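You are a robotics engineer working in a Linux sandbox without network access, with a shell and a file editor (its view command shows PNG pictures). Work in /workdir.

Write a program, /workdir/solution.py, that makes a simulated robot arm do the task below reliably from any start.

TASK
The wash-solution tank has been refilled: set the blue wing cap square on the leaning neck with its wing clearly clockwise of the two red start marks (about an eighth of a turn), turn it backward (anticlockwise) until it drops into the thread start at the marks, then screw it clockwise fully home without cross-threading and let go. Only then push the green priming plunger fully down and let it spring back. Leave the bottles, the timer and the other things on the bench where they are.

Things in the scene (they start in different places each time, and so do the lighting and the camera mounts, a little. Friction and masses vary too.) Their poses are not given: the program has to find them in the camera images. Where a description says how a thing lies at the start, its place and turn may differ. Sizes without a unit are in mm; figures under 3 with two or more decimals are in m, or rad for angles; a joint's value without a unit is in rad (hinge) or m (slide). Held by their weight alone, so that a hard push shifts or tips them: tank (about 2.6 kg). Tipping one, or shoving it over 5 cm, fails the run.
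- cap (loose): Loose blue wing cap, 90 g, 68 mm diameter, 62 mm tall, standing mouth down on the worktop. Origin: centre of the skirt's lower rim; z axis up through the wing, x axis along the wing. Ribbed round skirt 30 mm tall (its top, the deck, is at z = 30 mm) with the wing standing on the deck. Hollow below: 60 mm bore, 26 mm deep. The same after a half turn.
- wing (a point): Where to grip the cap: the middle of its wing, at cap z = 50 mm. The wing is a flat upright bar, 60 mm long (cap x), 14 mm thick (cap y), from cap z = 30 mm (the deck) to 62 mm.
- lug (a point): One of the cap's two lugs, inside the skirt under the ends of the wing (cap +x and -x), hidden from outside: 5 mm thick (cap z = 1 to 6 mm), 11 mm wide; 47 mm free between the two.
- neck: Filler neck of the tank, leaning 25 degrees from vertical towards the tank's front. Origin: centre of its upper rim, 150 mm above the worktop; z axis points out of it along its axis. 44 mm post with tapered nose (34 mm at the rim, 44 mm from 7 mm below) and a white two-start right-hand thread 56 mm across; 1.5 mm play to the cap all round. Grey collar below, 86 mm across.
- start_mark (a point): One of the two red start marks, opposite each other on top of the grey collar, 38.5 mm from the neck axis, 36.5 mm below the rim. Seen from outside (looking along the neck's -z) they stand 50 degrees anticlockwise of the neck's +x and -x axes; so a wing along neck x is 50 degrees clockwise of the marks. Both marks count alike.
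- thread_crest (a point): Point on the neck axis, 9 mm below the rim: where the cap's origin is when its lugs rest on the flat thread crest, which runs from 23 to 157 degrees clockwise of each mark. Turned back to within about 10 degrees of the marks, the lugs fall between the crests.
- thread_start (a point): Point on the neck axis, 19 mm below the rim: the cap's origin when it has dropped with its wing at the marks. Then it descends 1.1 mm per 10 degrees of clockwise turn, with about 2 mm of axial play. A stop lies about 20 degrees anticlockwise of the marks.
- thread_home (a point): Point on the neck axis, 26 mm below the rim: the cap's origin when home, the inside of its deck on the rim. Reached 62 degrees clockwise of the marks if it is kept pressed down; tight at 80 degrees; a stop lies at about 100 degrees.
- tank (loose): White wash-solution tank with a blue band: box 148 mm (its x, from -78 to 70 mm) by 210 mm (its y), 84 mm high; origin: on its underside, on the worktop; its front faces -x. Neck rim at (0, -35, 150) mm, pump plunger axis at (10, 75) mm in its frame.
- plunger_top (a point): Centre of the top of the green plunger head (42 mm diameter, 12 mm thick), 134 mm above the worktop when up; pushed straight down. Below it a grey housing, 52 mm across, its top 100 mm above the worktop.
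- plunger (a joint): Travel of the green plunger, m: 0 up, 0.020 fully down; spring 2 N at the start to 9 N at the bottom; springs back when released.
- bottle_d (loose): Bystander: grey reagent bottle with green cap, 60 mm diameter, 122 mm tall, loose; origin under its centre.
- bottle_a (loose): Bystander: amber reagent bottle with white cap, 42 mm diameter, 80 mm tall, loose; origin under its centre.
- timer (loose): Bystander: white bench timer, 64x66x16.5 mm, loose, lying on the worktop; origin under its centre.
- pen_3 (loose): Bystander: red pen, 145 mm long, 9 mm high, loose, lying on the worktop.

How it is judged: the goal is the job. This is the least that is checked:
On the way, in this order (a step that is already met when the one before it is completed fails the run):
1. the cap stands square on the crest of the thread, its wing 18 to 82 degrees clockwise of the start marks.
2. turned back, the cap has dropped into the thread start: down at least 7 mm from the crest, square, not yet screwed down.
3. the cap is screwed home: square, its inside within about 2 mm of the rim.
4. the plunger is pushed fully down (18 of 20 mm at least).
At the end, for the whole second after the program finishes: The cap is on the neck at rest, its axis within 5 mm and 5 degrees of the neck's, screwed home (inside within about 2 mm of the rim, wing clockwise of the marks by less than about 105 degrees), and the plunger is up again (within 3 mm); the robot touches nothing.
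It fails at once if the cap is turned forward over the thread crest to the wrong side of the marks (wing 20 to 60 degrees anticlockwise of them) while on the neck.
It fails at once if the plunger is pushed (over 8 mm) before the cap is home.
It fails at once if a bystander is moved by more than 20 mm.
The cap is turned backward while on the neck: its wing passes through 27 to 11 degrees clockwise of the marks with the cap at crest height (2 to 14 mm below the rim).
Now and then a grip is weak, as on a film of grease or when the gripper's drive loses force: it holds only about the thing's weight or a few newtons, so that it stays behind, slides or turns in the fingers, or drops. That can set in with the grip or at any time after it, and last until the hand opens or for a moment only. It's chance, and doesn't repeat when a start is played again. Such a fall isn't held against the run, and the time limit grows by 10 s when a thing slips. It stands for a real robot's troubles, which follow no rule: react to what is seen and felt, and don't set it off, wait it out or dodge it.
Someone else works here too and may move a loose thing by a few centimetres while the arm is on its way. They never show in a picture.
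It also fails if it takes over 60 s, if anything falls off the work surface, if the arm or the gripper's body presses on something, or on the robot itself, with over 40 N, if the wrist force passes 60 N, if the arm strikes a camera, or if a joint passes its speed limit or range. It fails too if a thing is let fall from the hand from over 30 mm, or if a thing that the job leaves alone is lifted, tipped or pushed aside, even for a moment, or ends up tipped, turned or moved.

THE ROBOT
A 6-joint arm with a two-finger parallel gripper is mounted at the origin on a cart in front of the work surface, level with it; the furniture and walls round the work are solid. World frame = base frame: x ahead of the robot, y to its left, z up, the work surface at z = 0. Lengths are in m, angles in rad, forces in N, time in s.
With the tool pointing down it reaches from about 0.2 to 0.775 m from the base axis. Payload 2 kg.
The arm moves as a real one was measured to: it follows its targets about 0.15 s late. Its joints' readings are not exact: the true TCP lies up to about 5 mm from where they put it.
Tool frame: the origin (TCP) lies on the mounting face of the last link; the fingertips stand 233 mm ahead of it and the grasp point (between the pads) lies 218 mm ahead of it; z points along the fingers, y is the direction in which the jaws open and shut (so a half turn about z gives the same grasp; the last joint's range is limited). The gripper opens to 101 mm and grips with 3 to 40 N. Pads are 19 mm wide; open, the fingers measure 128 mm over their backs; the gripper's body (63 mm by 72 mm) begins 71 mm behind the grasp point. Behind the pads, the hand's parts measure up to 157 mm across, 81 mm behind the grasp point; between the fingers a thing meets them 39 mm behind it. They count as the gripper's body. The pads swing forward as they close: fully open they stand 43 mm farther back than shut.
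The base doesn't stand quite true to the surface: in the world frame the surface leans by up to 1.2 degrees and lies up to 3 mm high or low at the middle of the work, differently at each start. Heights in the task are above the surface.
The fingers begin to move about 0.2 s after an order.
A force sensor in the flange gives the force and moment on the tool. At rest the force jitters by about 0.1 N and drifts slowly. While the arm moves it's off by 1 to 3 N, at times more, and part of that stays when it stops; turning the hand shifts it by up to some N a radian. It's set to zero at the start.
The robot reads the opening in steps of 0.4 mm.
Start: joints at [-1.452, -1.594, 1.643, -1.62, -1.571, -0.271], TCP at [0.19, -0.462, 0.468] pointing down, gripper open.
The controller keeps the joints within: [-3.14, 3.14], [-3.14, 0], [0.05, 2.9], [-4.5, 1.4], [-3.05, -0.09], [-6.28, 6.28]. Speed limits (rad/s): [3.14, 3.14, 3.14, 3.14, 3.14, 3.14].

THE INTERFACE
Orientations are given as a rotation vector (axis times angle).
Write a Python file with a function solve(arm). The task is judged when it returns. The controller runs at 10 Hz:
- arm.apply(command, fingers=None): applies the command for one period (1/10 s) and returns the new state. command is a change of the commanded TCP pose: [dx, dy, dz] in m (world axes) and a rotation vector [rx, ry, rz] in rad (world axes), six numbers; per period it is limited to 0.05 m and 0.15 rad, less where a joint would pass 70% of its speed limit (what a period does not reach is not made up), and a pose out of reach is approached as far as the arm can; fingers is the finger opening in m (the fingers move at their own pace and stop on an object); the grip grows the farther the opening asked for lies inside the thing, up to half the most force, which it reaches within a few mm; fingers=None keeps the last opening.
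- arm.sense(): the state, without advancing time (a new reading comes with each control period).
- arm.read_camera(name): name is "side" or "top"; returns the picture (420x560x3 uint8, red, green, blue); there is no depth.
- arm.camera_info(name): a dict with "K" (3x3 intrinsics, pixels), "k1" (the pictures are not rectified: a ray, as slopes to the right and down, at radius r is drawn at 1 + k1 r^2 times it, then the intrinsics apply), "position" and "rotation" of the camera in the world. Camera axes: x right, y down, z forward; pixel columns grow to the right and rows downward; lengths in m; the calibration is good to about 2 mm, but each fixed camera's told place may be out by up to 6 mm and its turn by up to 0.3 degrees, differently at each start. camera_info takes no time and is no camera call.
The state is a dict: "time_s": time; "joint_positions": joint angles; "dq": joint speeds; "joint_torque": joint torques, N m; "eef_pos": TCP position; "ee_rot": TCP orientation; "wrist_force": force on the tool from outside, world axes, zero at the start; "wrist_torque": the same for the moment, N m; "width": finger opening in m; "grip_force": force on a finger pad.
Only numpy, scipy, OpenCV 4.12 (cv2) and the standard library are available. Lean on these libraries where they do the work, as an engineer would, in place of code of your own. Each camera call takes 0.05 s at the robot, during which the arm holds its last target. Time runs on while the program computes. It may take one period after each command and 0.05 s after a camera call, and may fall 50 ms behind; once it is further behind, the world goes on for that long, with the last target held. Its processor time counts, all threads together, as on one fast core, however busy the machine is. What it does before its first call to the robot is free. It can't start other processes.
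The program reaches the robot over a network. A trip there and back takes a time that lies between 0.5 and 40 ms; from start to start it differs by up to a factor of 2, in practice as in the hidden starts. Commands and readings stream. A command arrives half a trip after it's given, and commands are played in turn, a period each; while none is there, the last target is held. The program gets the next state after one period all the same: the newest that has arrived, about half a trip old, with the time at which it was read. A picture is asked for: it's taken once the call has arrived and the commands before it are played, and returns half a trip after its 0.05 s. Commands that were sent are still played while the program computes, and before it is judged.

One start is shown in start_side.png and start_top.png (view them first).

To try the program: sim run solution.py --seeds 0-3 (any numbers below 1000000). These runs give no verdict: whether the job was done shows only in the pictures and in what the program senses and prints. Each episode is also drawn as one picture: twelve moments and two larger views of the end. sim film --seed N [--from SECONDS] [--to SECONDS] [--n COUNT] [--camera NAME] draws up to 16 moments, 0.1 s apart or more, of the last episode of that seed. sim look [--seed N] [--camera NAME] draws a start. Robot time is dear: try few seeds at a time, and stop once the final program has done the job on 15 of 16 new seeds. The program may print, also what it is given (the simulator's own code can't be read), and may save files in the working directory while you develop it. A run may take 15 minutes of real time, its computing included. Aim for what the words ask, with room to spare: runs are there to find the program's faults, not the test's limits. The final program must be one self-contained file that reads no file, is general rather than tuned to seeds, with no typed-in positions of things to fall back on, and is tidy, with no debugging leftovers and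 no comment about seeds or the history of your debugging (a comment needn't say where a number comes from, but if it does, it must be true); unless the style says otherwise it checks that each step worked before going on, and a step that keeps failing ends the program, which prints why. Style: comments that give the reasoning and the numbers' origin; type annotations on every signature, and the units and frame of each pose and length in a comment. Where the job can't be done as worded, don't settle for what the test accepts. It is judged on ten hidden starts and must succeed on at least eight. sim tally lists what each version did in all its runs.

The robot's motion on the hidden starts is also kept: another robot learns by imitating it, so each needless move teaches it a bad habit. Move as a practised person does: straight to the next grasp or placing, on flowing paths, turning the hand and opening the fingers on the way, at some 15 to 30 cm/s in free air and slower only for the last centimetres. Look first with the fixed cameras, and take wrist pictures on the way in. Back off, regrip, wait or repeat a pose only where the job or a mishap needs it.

```bash
cd /workdir; ls -la; sim --help; sim run --help; nproc; python3 -c "import scipy,numpy;print(scipy.__version__,numpy.__version__)"
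```

View /workdir/start_side.png

View /workdir/start_top.png

```text
total 688
drwxr-xr-x  3 agent agent   4096 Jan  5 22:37 .
drwxr-xr-x 23 root  root    4096 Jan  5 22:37 ..
drwxr-xr-x  2 agent agent   4096 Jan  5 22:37 pics
-rw-r--r--  1 agent agent 316735 Jan  1  1970 start_side.png
-rw-r--r--  1 agent agent 372525 Jan  1  1970 start_top.png
usage: sim [-h] {run,look,film,tally} ...

positional arguments:
  {run,look,film,tally}

options:
  -h, --help            show this help message and exit
usage: sim run [-h] [--seeds SEEDS] [--film] program

positional arguments:
  program

options:
  -h, --help     show this help message and exit
  --seeds SEEDS
  --film
4
1.16.1 2.3.5
```

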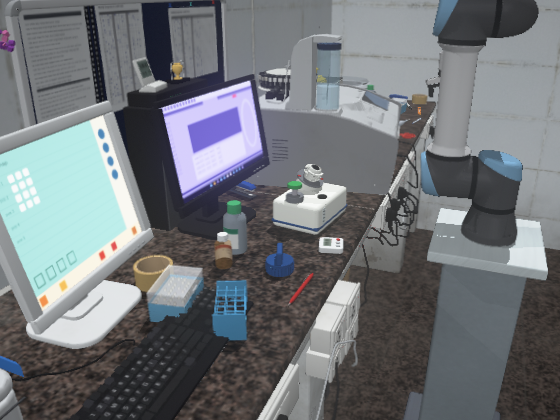

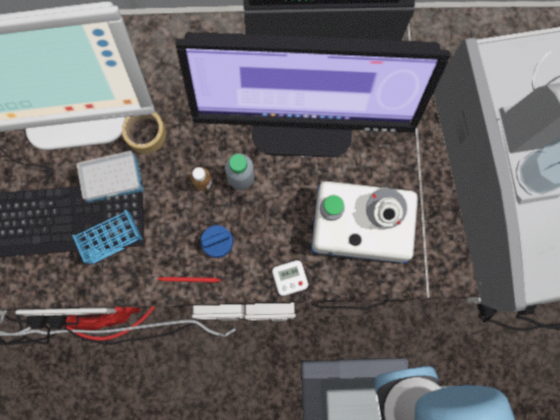

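```bash
cd /workdir; mkdir -p data; sim look --help; sim film --help; cat > probe.py <<'E'
import numpy as np, pickle, time, os
def solve(arm):
    d={'s':arm.sense()}
    for n in ('side','top'):
        d[n]=[arm.read_camera(n) for _ in range(4)]; d[n+'_i']=arm.camera_info(n)
    print(d['s'],d['side_i'],d['top_i'],arm.sense()['time_s'])
    f='data/p_%d.pkl'%int(abs(d['top_i']['position'][0])*1e7)
    print(f)
    pickle.dump(d,open(f,'wb'))
E
sim run probe.py --seeds 0-3; ls data pics
```

```text
usage: sim look [-h] [--seed SEED] [--camera CAMERA]

options:
  -h, --help       show this help message and exit
  --seed SEED
  --camera CAMERA
usage: sim film [-h] [--seed SEED] [--from START] [--to STOP] [--n N]
                [--camera CAMERA]

options:
  -h, --help       show this help message and exit
  --seed SEED
  --from START
  --to STOP
  --n N
  --camera CAMERA
seed 0: ran (1.86 s)
  peaks (forces smoothed over 0.04 s; joint_speed as a share of its limit): {'wrist_N': 0.04, 'joint_speed': 0.0}
  printed:
    {'time_s': 0.0, 'joint_positions': array([-1.452312, -1.5939  ,  1.643412, -1.6203  , -1.5708  , -0.27132 ]), 'dq': array([ 7.08706242e-04, -3.88639368e-04, -3.62825256e-04, -2.04870692e-03,
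           -7.86043194e-04,  4.13162360e-05]), 'joint_torque': array([-1.69131409e-01, -2.08691908e+01, -2.25530134e+01, -2.45749328e+00,
           -1.12207929e-02,  1.14049554e-02]), 'eef_pos': array([ 0.19000068, -0.46248363,  0.46848797]), 'ee_rot': array([-2.60960661e+00,  1.74915210e+00,  1.28951269e-05]), 'wrist_force': array([0., 0., 0.]), 'wrist_torque': array([-5.99761540e-05, -8.43883648e-04,  5.10473995e-04]), 'grip_force': 0.0, 'width': 0.1008} {'K': array([[508.7084096 ,   0.        , 282.74882873],
           [  0.        , 508.7084096 , 211.51627841],
           [  0.        ,   0.        ,   1.        ]]), 'k1': -0.09002381231160429, 'position': array([0.05927666, 1.39521601, 0.63873612]), 'rotation': array([-0.4484979 ,  2.41183945, -1.58325011])} {'K': array([[642.45297372,   0.        , 274.462574  ],
           [  0.        , 642.45297372, 207.69347151],
           [  0.        ,   0.        ,   1.        ]]), 'k1': -0.07523636566278422, 'position': array([0.29212663, 0.27566239, 1.40518127]), 'rotation': array([-2.119371  ,  2.11567018, -0.19265286])} 0.55
    data/p_2921266.pkl
seed 1: ran (1.92 s)
  peaks (forces smoothed over 0.04 s; joint_speed as a share of its limit): {'wrist_N': 0.03, 'joint_speed': 0.0}
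  printed:
    {'time_s': 0.0, 'joint_positions': array([-1.4523  , -1.5939  ,  1.6434  , -1.620312, -1.5708  , -0.271296]), 'dq': array([-0.00027485,  0.00027512, -0.00076808, -0.0004144 ,  0.00193801,
            0.00118419]), 'joint_torque': array([  0.37876658, -21.33267651, -22.51241666,  -2.43603728,
             0.05044978,   0.02639519]), 'eef_pos': array([ 0.19000654, -0.46248396,  0.46849507]), 'ee_rot': array([ 2.60958751e+00, -1.74916199e+00,  1.16495974e-05]), 'wrist_force': array([0., 0., 0.]), 'wrist_torque': array([0.00978109, 0.00652035, 0.00368562]), 'grip_force': 0.0, 'width': 0.1008} {'K': array([[508.7084096 ,   0.        , 282.74882873],
           [  0.        , 508.7084096 , 211.51627841],
           [  0.        ,   0.        ,   1.        ]]), 'k1': -0.09002381231160429, 'position': array([0.08740436, 1.4079594 , 0.65261062]), 'rotation': array([-0.45518356,  2.44718889, -1.58878658])} {'K': array([[642.45297372,   0.        , 274.462574  ],
           [  0.        , 642.45297372, 207.69347151],
           [  0.        ,   0.        ,   1.        ]]), 'k1': -0.07523636566278422, 'position': array([0.31459488, 0.28214593, 1.40144739]), 'rotation': array([-2.12653182,  2.16648118, -0.16781262])} 0.6167
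    data/p_3145948.pkl
seed 2: ran (1.87 s)
  peaks (forces smoothed over 0.04 s; joint_speed as a share of its limit): {'wrist_N': 0.04, 'joint_speed': 0.0}
  printed:
    {'time_s': 0.0, 'joint_positions': array([-1.452288, -1.593888,  1.643412, -1.6203  , -1.570812, -0.271284]), 'dq': array([-0.0002757 , -0.00058151,  0.0008465 ,  0.00020832,  0.000499  ,
           -0.00086967]), 'joint_torque': array([-2.93490087e-01, -2.08346409e+01, -2.25600643e+01, -2.46202476e+00,
           -1.56005188e-02, -2.04060118e-02]), 'eef_pos': array([ 0.19001102, -0.46248285,  0.46848219]), 'ee_rot': array([-2.60959504e+00,  1.74916703e+00,  3.94748240e-05]), 'wrist_force': array([0., 0., 0.]), 'wrist_torque': array([-0.00015015,  0.00142098,  0.00107155]), 'grip_force': 0.0, 'width': 0.1008} {'K': array([[508.7084096 ,   0.        , 282.74882873],
           [  0.        , 508.7084096 , 211.51627841],
           [  0.        ,   0.        ,   1.        ]]), 'k1': -0.09002381231160429, 'position': array([0.07944068, 1.39320038, 0.65507427]), 'rotation': array([-0.44240693,  2.41550597, -1.55642937])} {'K': array([[642.45297372,   0.        , 274.462574  ],
           [  0.        , 642.45297372, 207.69347151],
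           [  0.        ,   0.        ,   1.        ]]), 'k1': -0.07523636566278422, 'position': array([0.27267026, 0.25330224, 1.42506554]), 'rotation': array([-2.08040397,  2.1460002 , -0.1799464 ])} 0.5667
    data/p_2726702.pkl
seed 3: ran (1.84 s)
  peaks (forces smoothed over 0.04 s; joint_speed as a share of its limit): {'wrist_N': 0.02, 'joint_speed': 0.0}
  printed:
    {'time_s': 0.0, 'joint_positions': array([-1.452288, -1.5939  ,  1.6434  , -1.6203  , -1.570776, -0.271296]), 'dq': array([-0.00074688,  0.0006865 ,  0.00027787,  0.00058462, -0.00048416,
           -0.00092077]), 'joint_torque': array([-4.82065585e-01, -2.12956938e+01, -2.25385697e+01, -2.41292524e+00,
           -2.84914715e-02, -4.06974311e-03]), 'eef_pos': array([ 0.19001433, -0.46248021,  0.46849387]), 'ee_rot': array([-2.60960120e+00,  1.74914847e+00, -2.79911761e-05]), 'wrist_force': array([0., 0., 0.]), 'wrist_torque': array([-0.00770011,  0.00120605,  0.00586999]), 'grip_force': 0.0, 'width': 0.1008} {'K': array([[508.7084096 ,   0.        , 282.74882873],
           [  0.        , 508.7084096 , 211.51627841],
           [  0.        ,   0.        ,   1.        ]]), 'k1': -0.09002381231160429, 'position': array([0.04606295, 1.39608086, 0.63297529]), 'rotation': array([-0.50929745,  2.40473122, -1.57864989])} {'K': array([[642.45297372,   0.        , 274.462574  ],
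           [  0.        , 642.45297372, 207.69347151],
           [  0.        ,   0.        ,   1.        ]]), 'k1': -0.07523636566278422, 'position': array([0.26478562, 0.26449748, 1.41422516]), 'rotation': array([-2.10164704,  2.12962654, -0.19457379])} 0.5333
    data/p_2647856.pkl
4 run
data:
p_2647856.pkl
p_2726702.pkl
p_2921266.pkl
p_3145948.pkl

pics:
```

```bash
cd /workdir; sed -i 's/print(d\[.s.\].*/pass/' probe.py; sim run probe.py --seeds 4-11 | grep data/; cat > mont.py <<'E'
import pickle,glob,cv2,numpy as np,os
fs=sorted(glob.glob('data/p_*.pkl'),key=os.path.getmtime)
D=[pickle.load(open(f,'rb')) for f in fs]
print(fs)
print(np.std(np.array(D[0]['top'],float),0).mean(),np.std(np.array(D[0]['side'],float),0).mean())
for n,(x0,x1,y0,y1) in (('top',(140,460,130,330)),('side',(170,410,150,320))):
    t=[cv2.resize(d[n][0][y0:y1,x0:x1,::-1],None,fx=2,fy=2,interpolation=cv2.INTER_CUBIC) for d in D]
    cv2.imwrite(f'pics/m_{n}.png',np.vstack([np.hstack(t[i:i+3]) for i in range(0,12,3)]))
E
python3 mont.py
```

View /workdir/pics/m_top.png

View /workdir/pics/m_side.png

```text
    data/p_3100172.pkl
    data/p_2685568.pkl
    data/p_2961681.pkl
    data/p_2796696.pkl
    data/p_2767602.pkl
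    data/p_2847610.pkl
    data/p_3000892.pkl
    data/p_2581008.pkl
['data/p_2647856.pkl', 'data/p_2921266.pkl', 'data/p_2726702.pkl', 'data/p_3145948.pkl', 'data/p_2961681.pkl', 'data/p_2685568.pkl', 'data/p_3100172.pkl', 'data/p_2796696.pkl', 'data/p_3000892.pkl', 'data/p_2847610.pkl', 'data/p_2767602.pkl', 'data/p_2581008.pkl']
1.4815997292104104 0.3480710601626636
```

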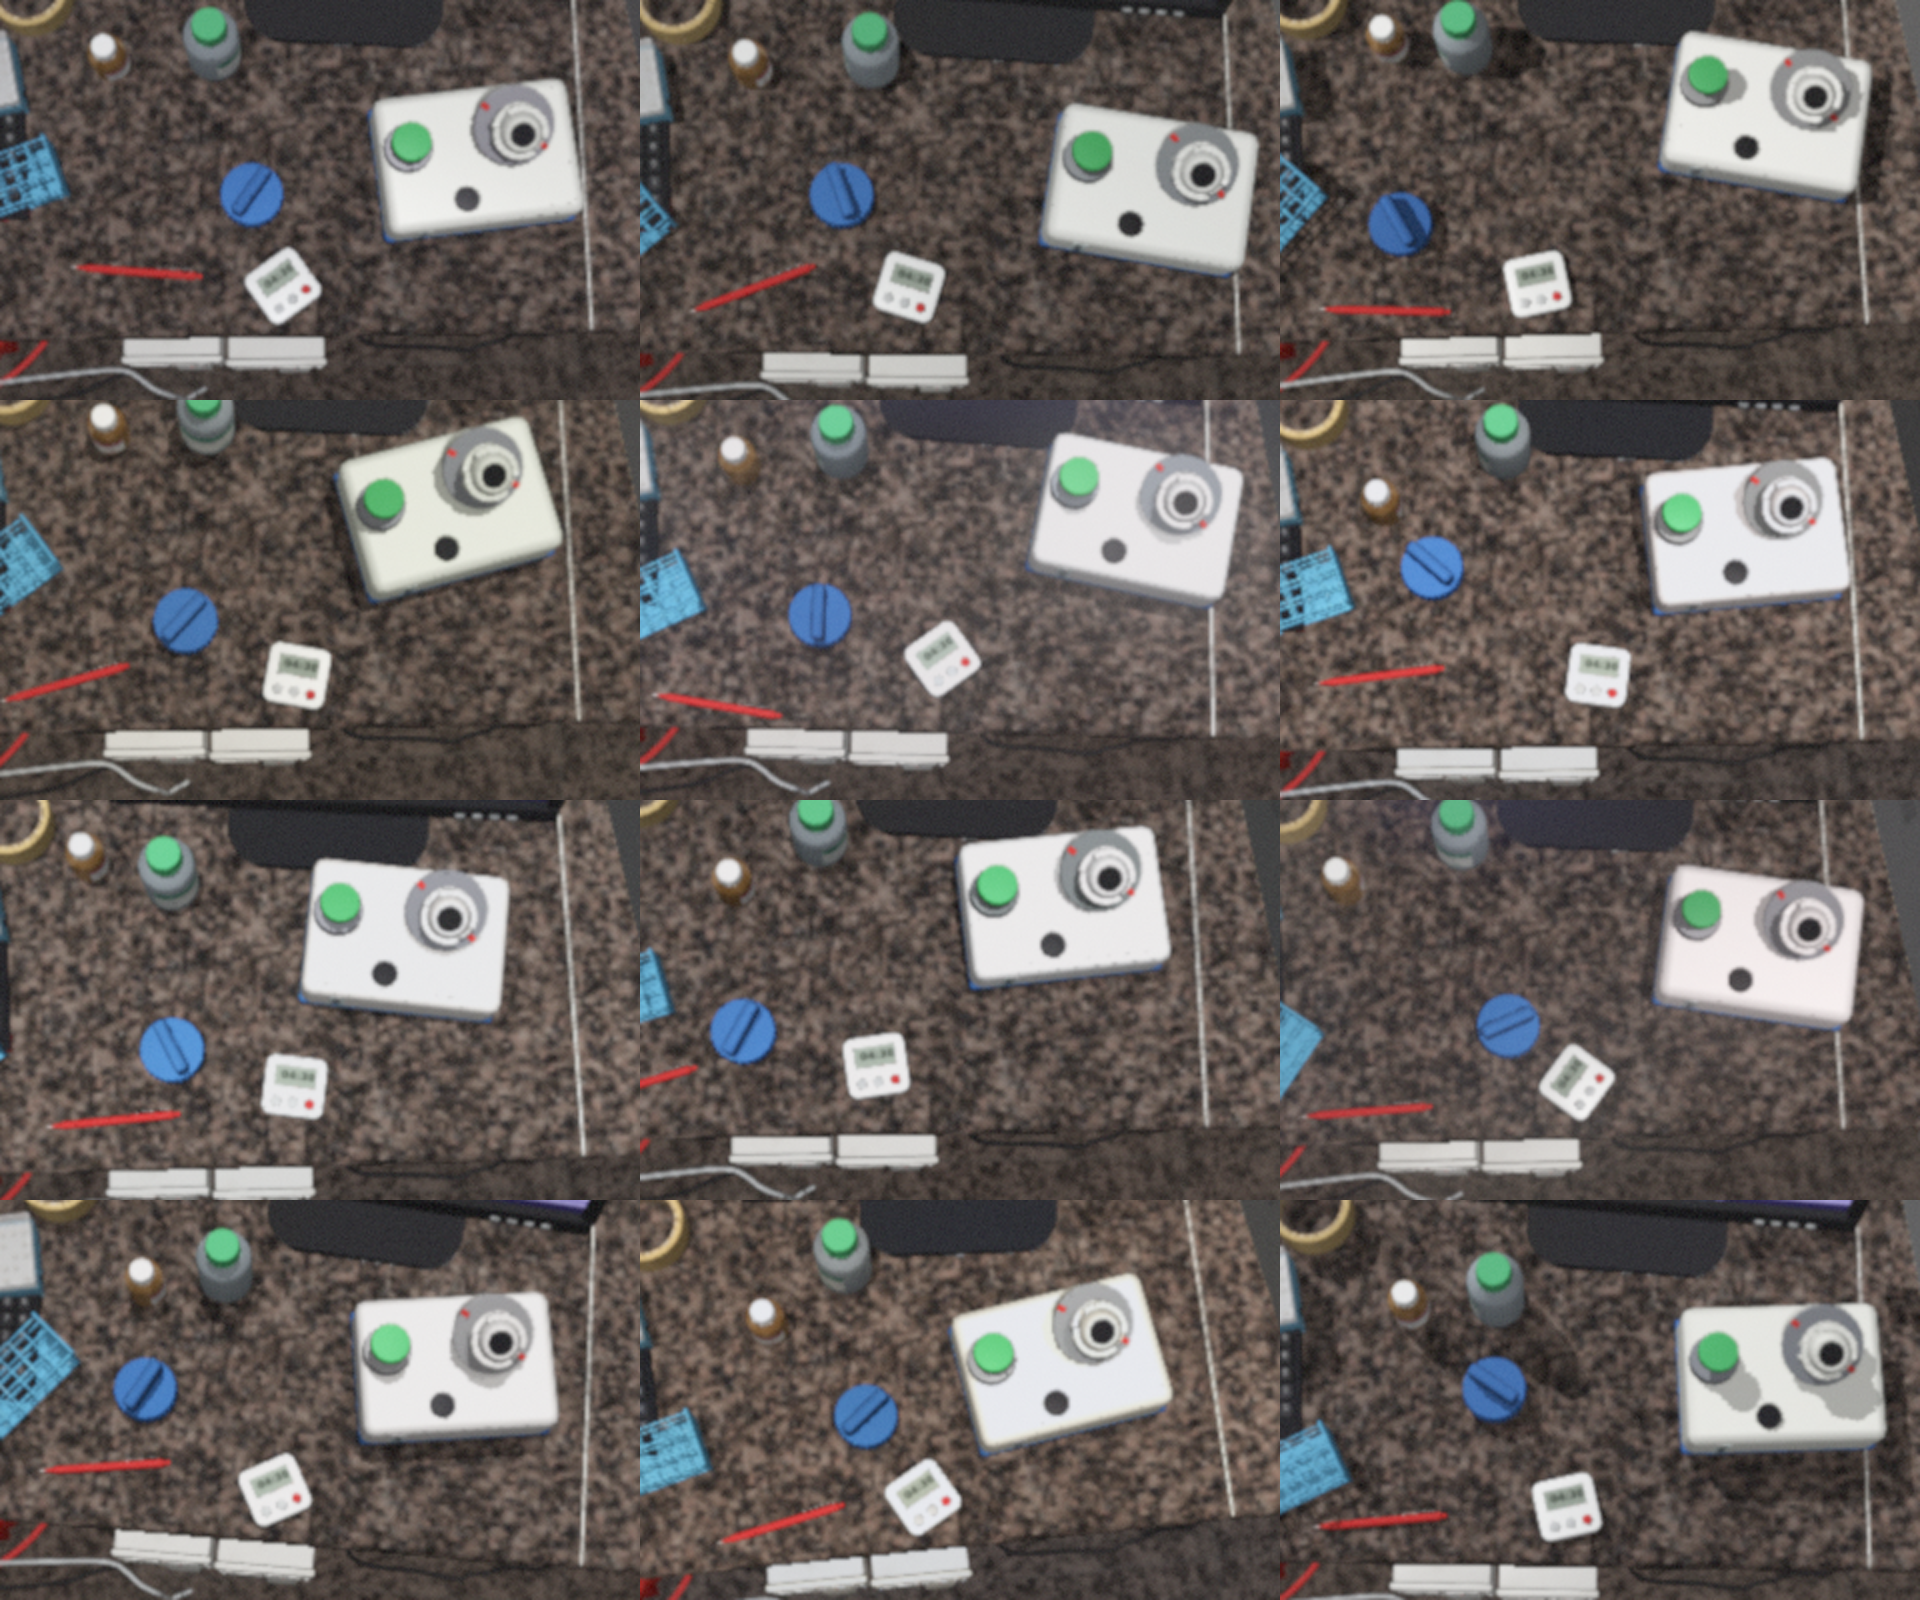

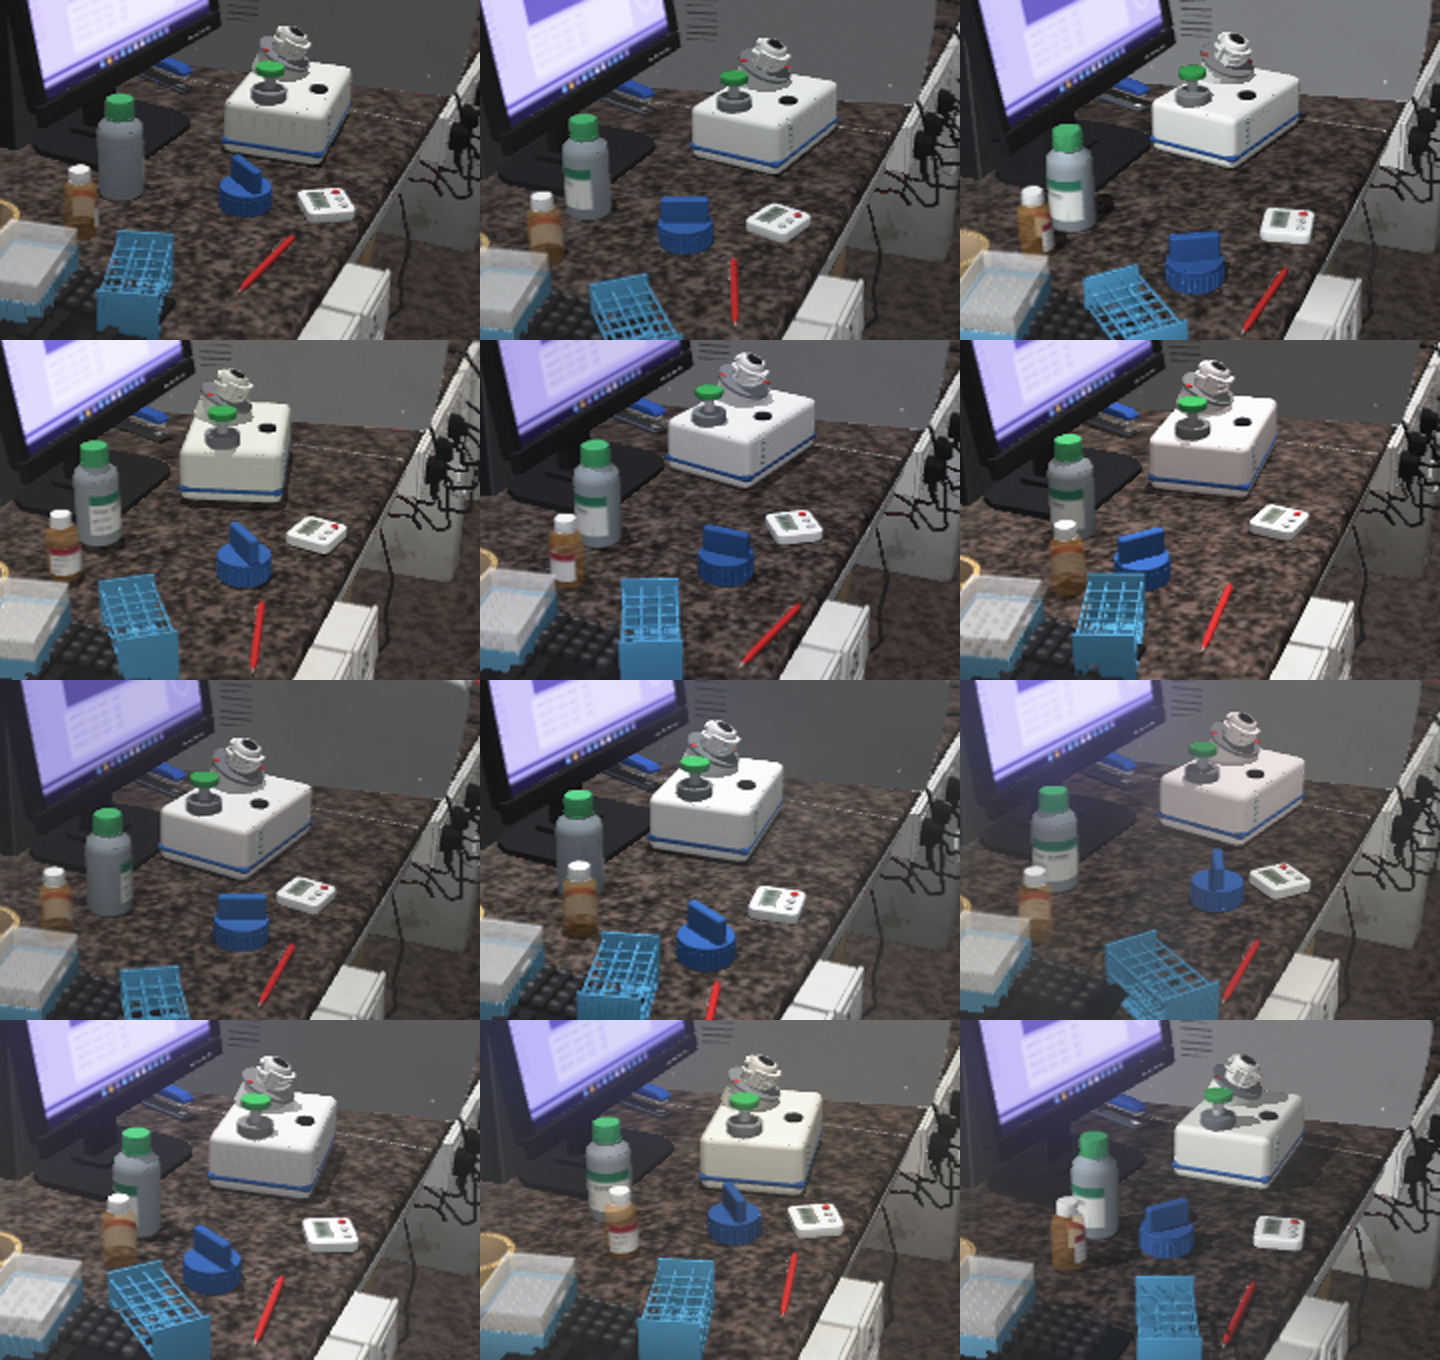

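```bash
cd /workdir; cat > z.py <<'E'
import pickle,cv2,numpy as np
rows=[]
for f,bs in (('2921266',[('top',335,170,120),('top',210,200,60),('side',270,160,85),('side',250,238,45)]),('2726702',[('top',325,130,120),('top',170,210,60),('side',262,157,85),('side',266,258,45)])):
    d=pickle.load(open(f'data/p_{f}.pkl','rb'))
    rows.append(np.hstack([cv2.resize(d[n][0][y:y+s,x:x+s,::-1],(480,480),interpolation=cv2.INTER_NEAREST) for n,x,y,s in bs]))
    print(d['top'][0][227,220:260]);print(d['side'][0][262,255:290]) if f=='2921266' else 0
cv2.imwrite('pics/z.png',np.vstack(rows))
E
python3 z.py | tr -d '\n' | cut -c1-1300
```

View /workdir/pics/z.png

```text
[[ 71  63  59] [ 64  59  55] [ 59  50  47] [ 57  52  53] [ 60  70  99] [ 65 100 152] [ 66 109 171] [ 73 117 178] [ 66 113 174] [ 69 115 175] [ 69 114 176] [ 69 114 175] [ 67 111 172] [ 67 113 173] [ 67 111 173] [ 70 113 174] [ 70 113 171] [ 62 102 159] [ 61 103 162] [ 68 114 175] [ 68 116 177] [ 70 114 174] [ 63 106 164] [ 56  94 146] [ 41  73 114] [ 37  61 100] [ 43  73 119] [ 58  99 155] [ 65 111 172] [ 64 111 172] [ 67 112 172] [ 65 112 173] [ 70 115 175] [ 66 112 173] [ 64 110 171] [ 57 102 160] [ 52  76 120] [ 49  51  67] [ 60  54  52] [ 75  63  57]][[ 32  30  30] [ 36  33  32] [ 41  37  36] [ 45  47  59] [ 52  89 152] [ 53  94 161] [ 52  92 158] [ 52  91 159] [ 51  91 160] [ 51  91 159] [ 52  92 159] [ 52  92 159] [ 52  92 159] [ 52  92 159] [ 52  92 159] [ 52  92 158] [ 52  91 158] [ 52  92 158] [ 51  91 157] [ 52  91 158] [ 52  92 158] [ 52  92 159] [ 52  92 158] [ 52  92 157] [ 52  92 157] [ 53  92 159] [ 52  92 160] [ 52  92 158] [ 52  91 157] [ 48  86 149] [ 33  59 101] [ 39  47  66] [ 73  65  63] [ 91  78  72] [ 92  78  72]][[ 63  57  52] [ 60  53  49] [ 55  50  44] [ 65  58  52] [ 70  63  56] [ 83  72  65] [ 74  64  57] [ 70  62  58] [ 69  59  54] [ 71  63  59] [ 79  68  59] [ 94  79  71] [101  86  78] [100  85  79] [ 97  84  75] [ 97  84  76] [ 88  77  71] [ 68  59
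```

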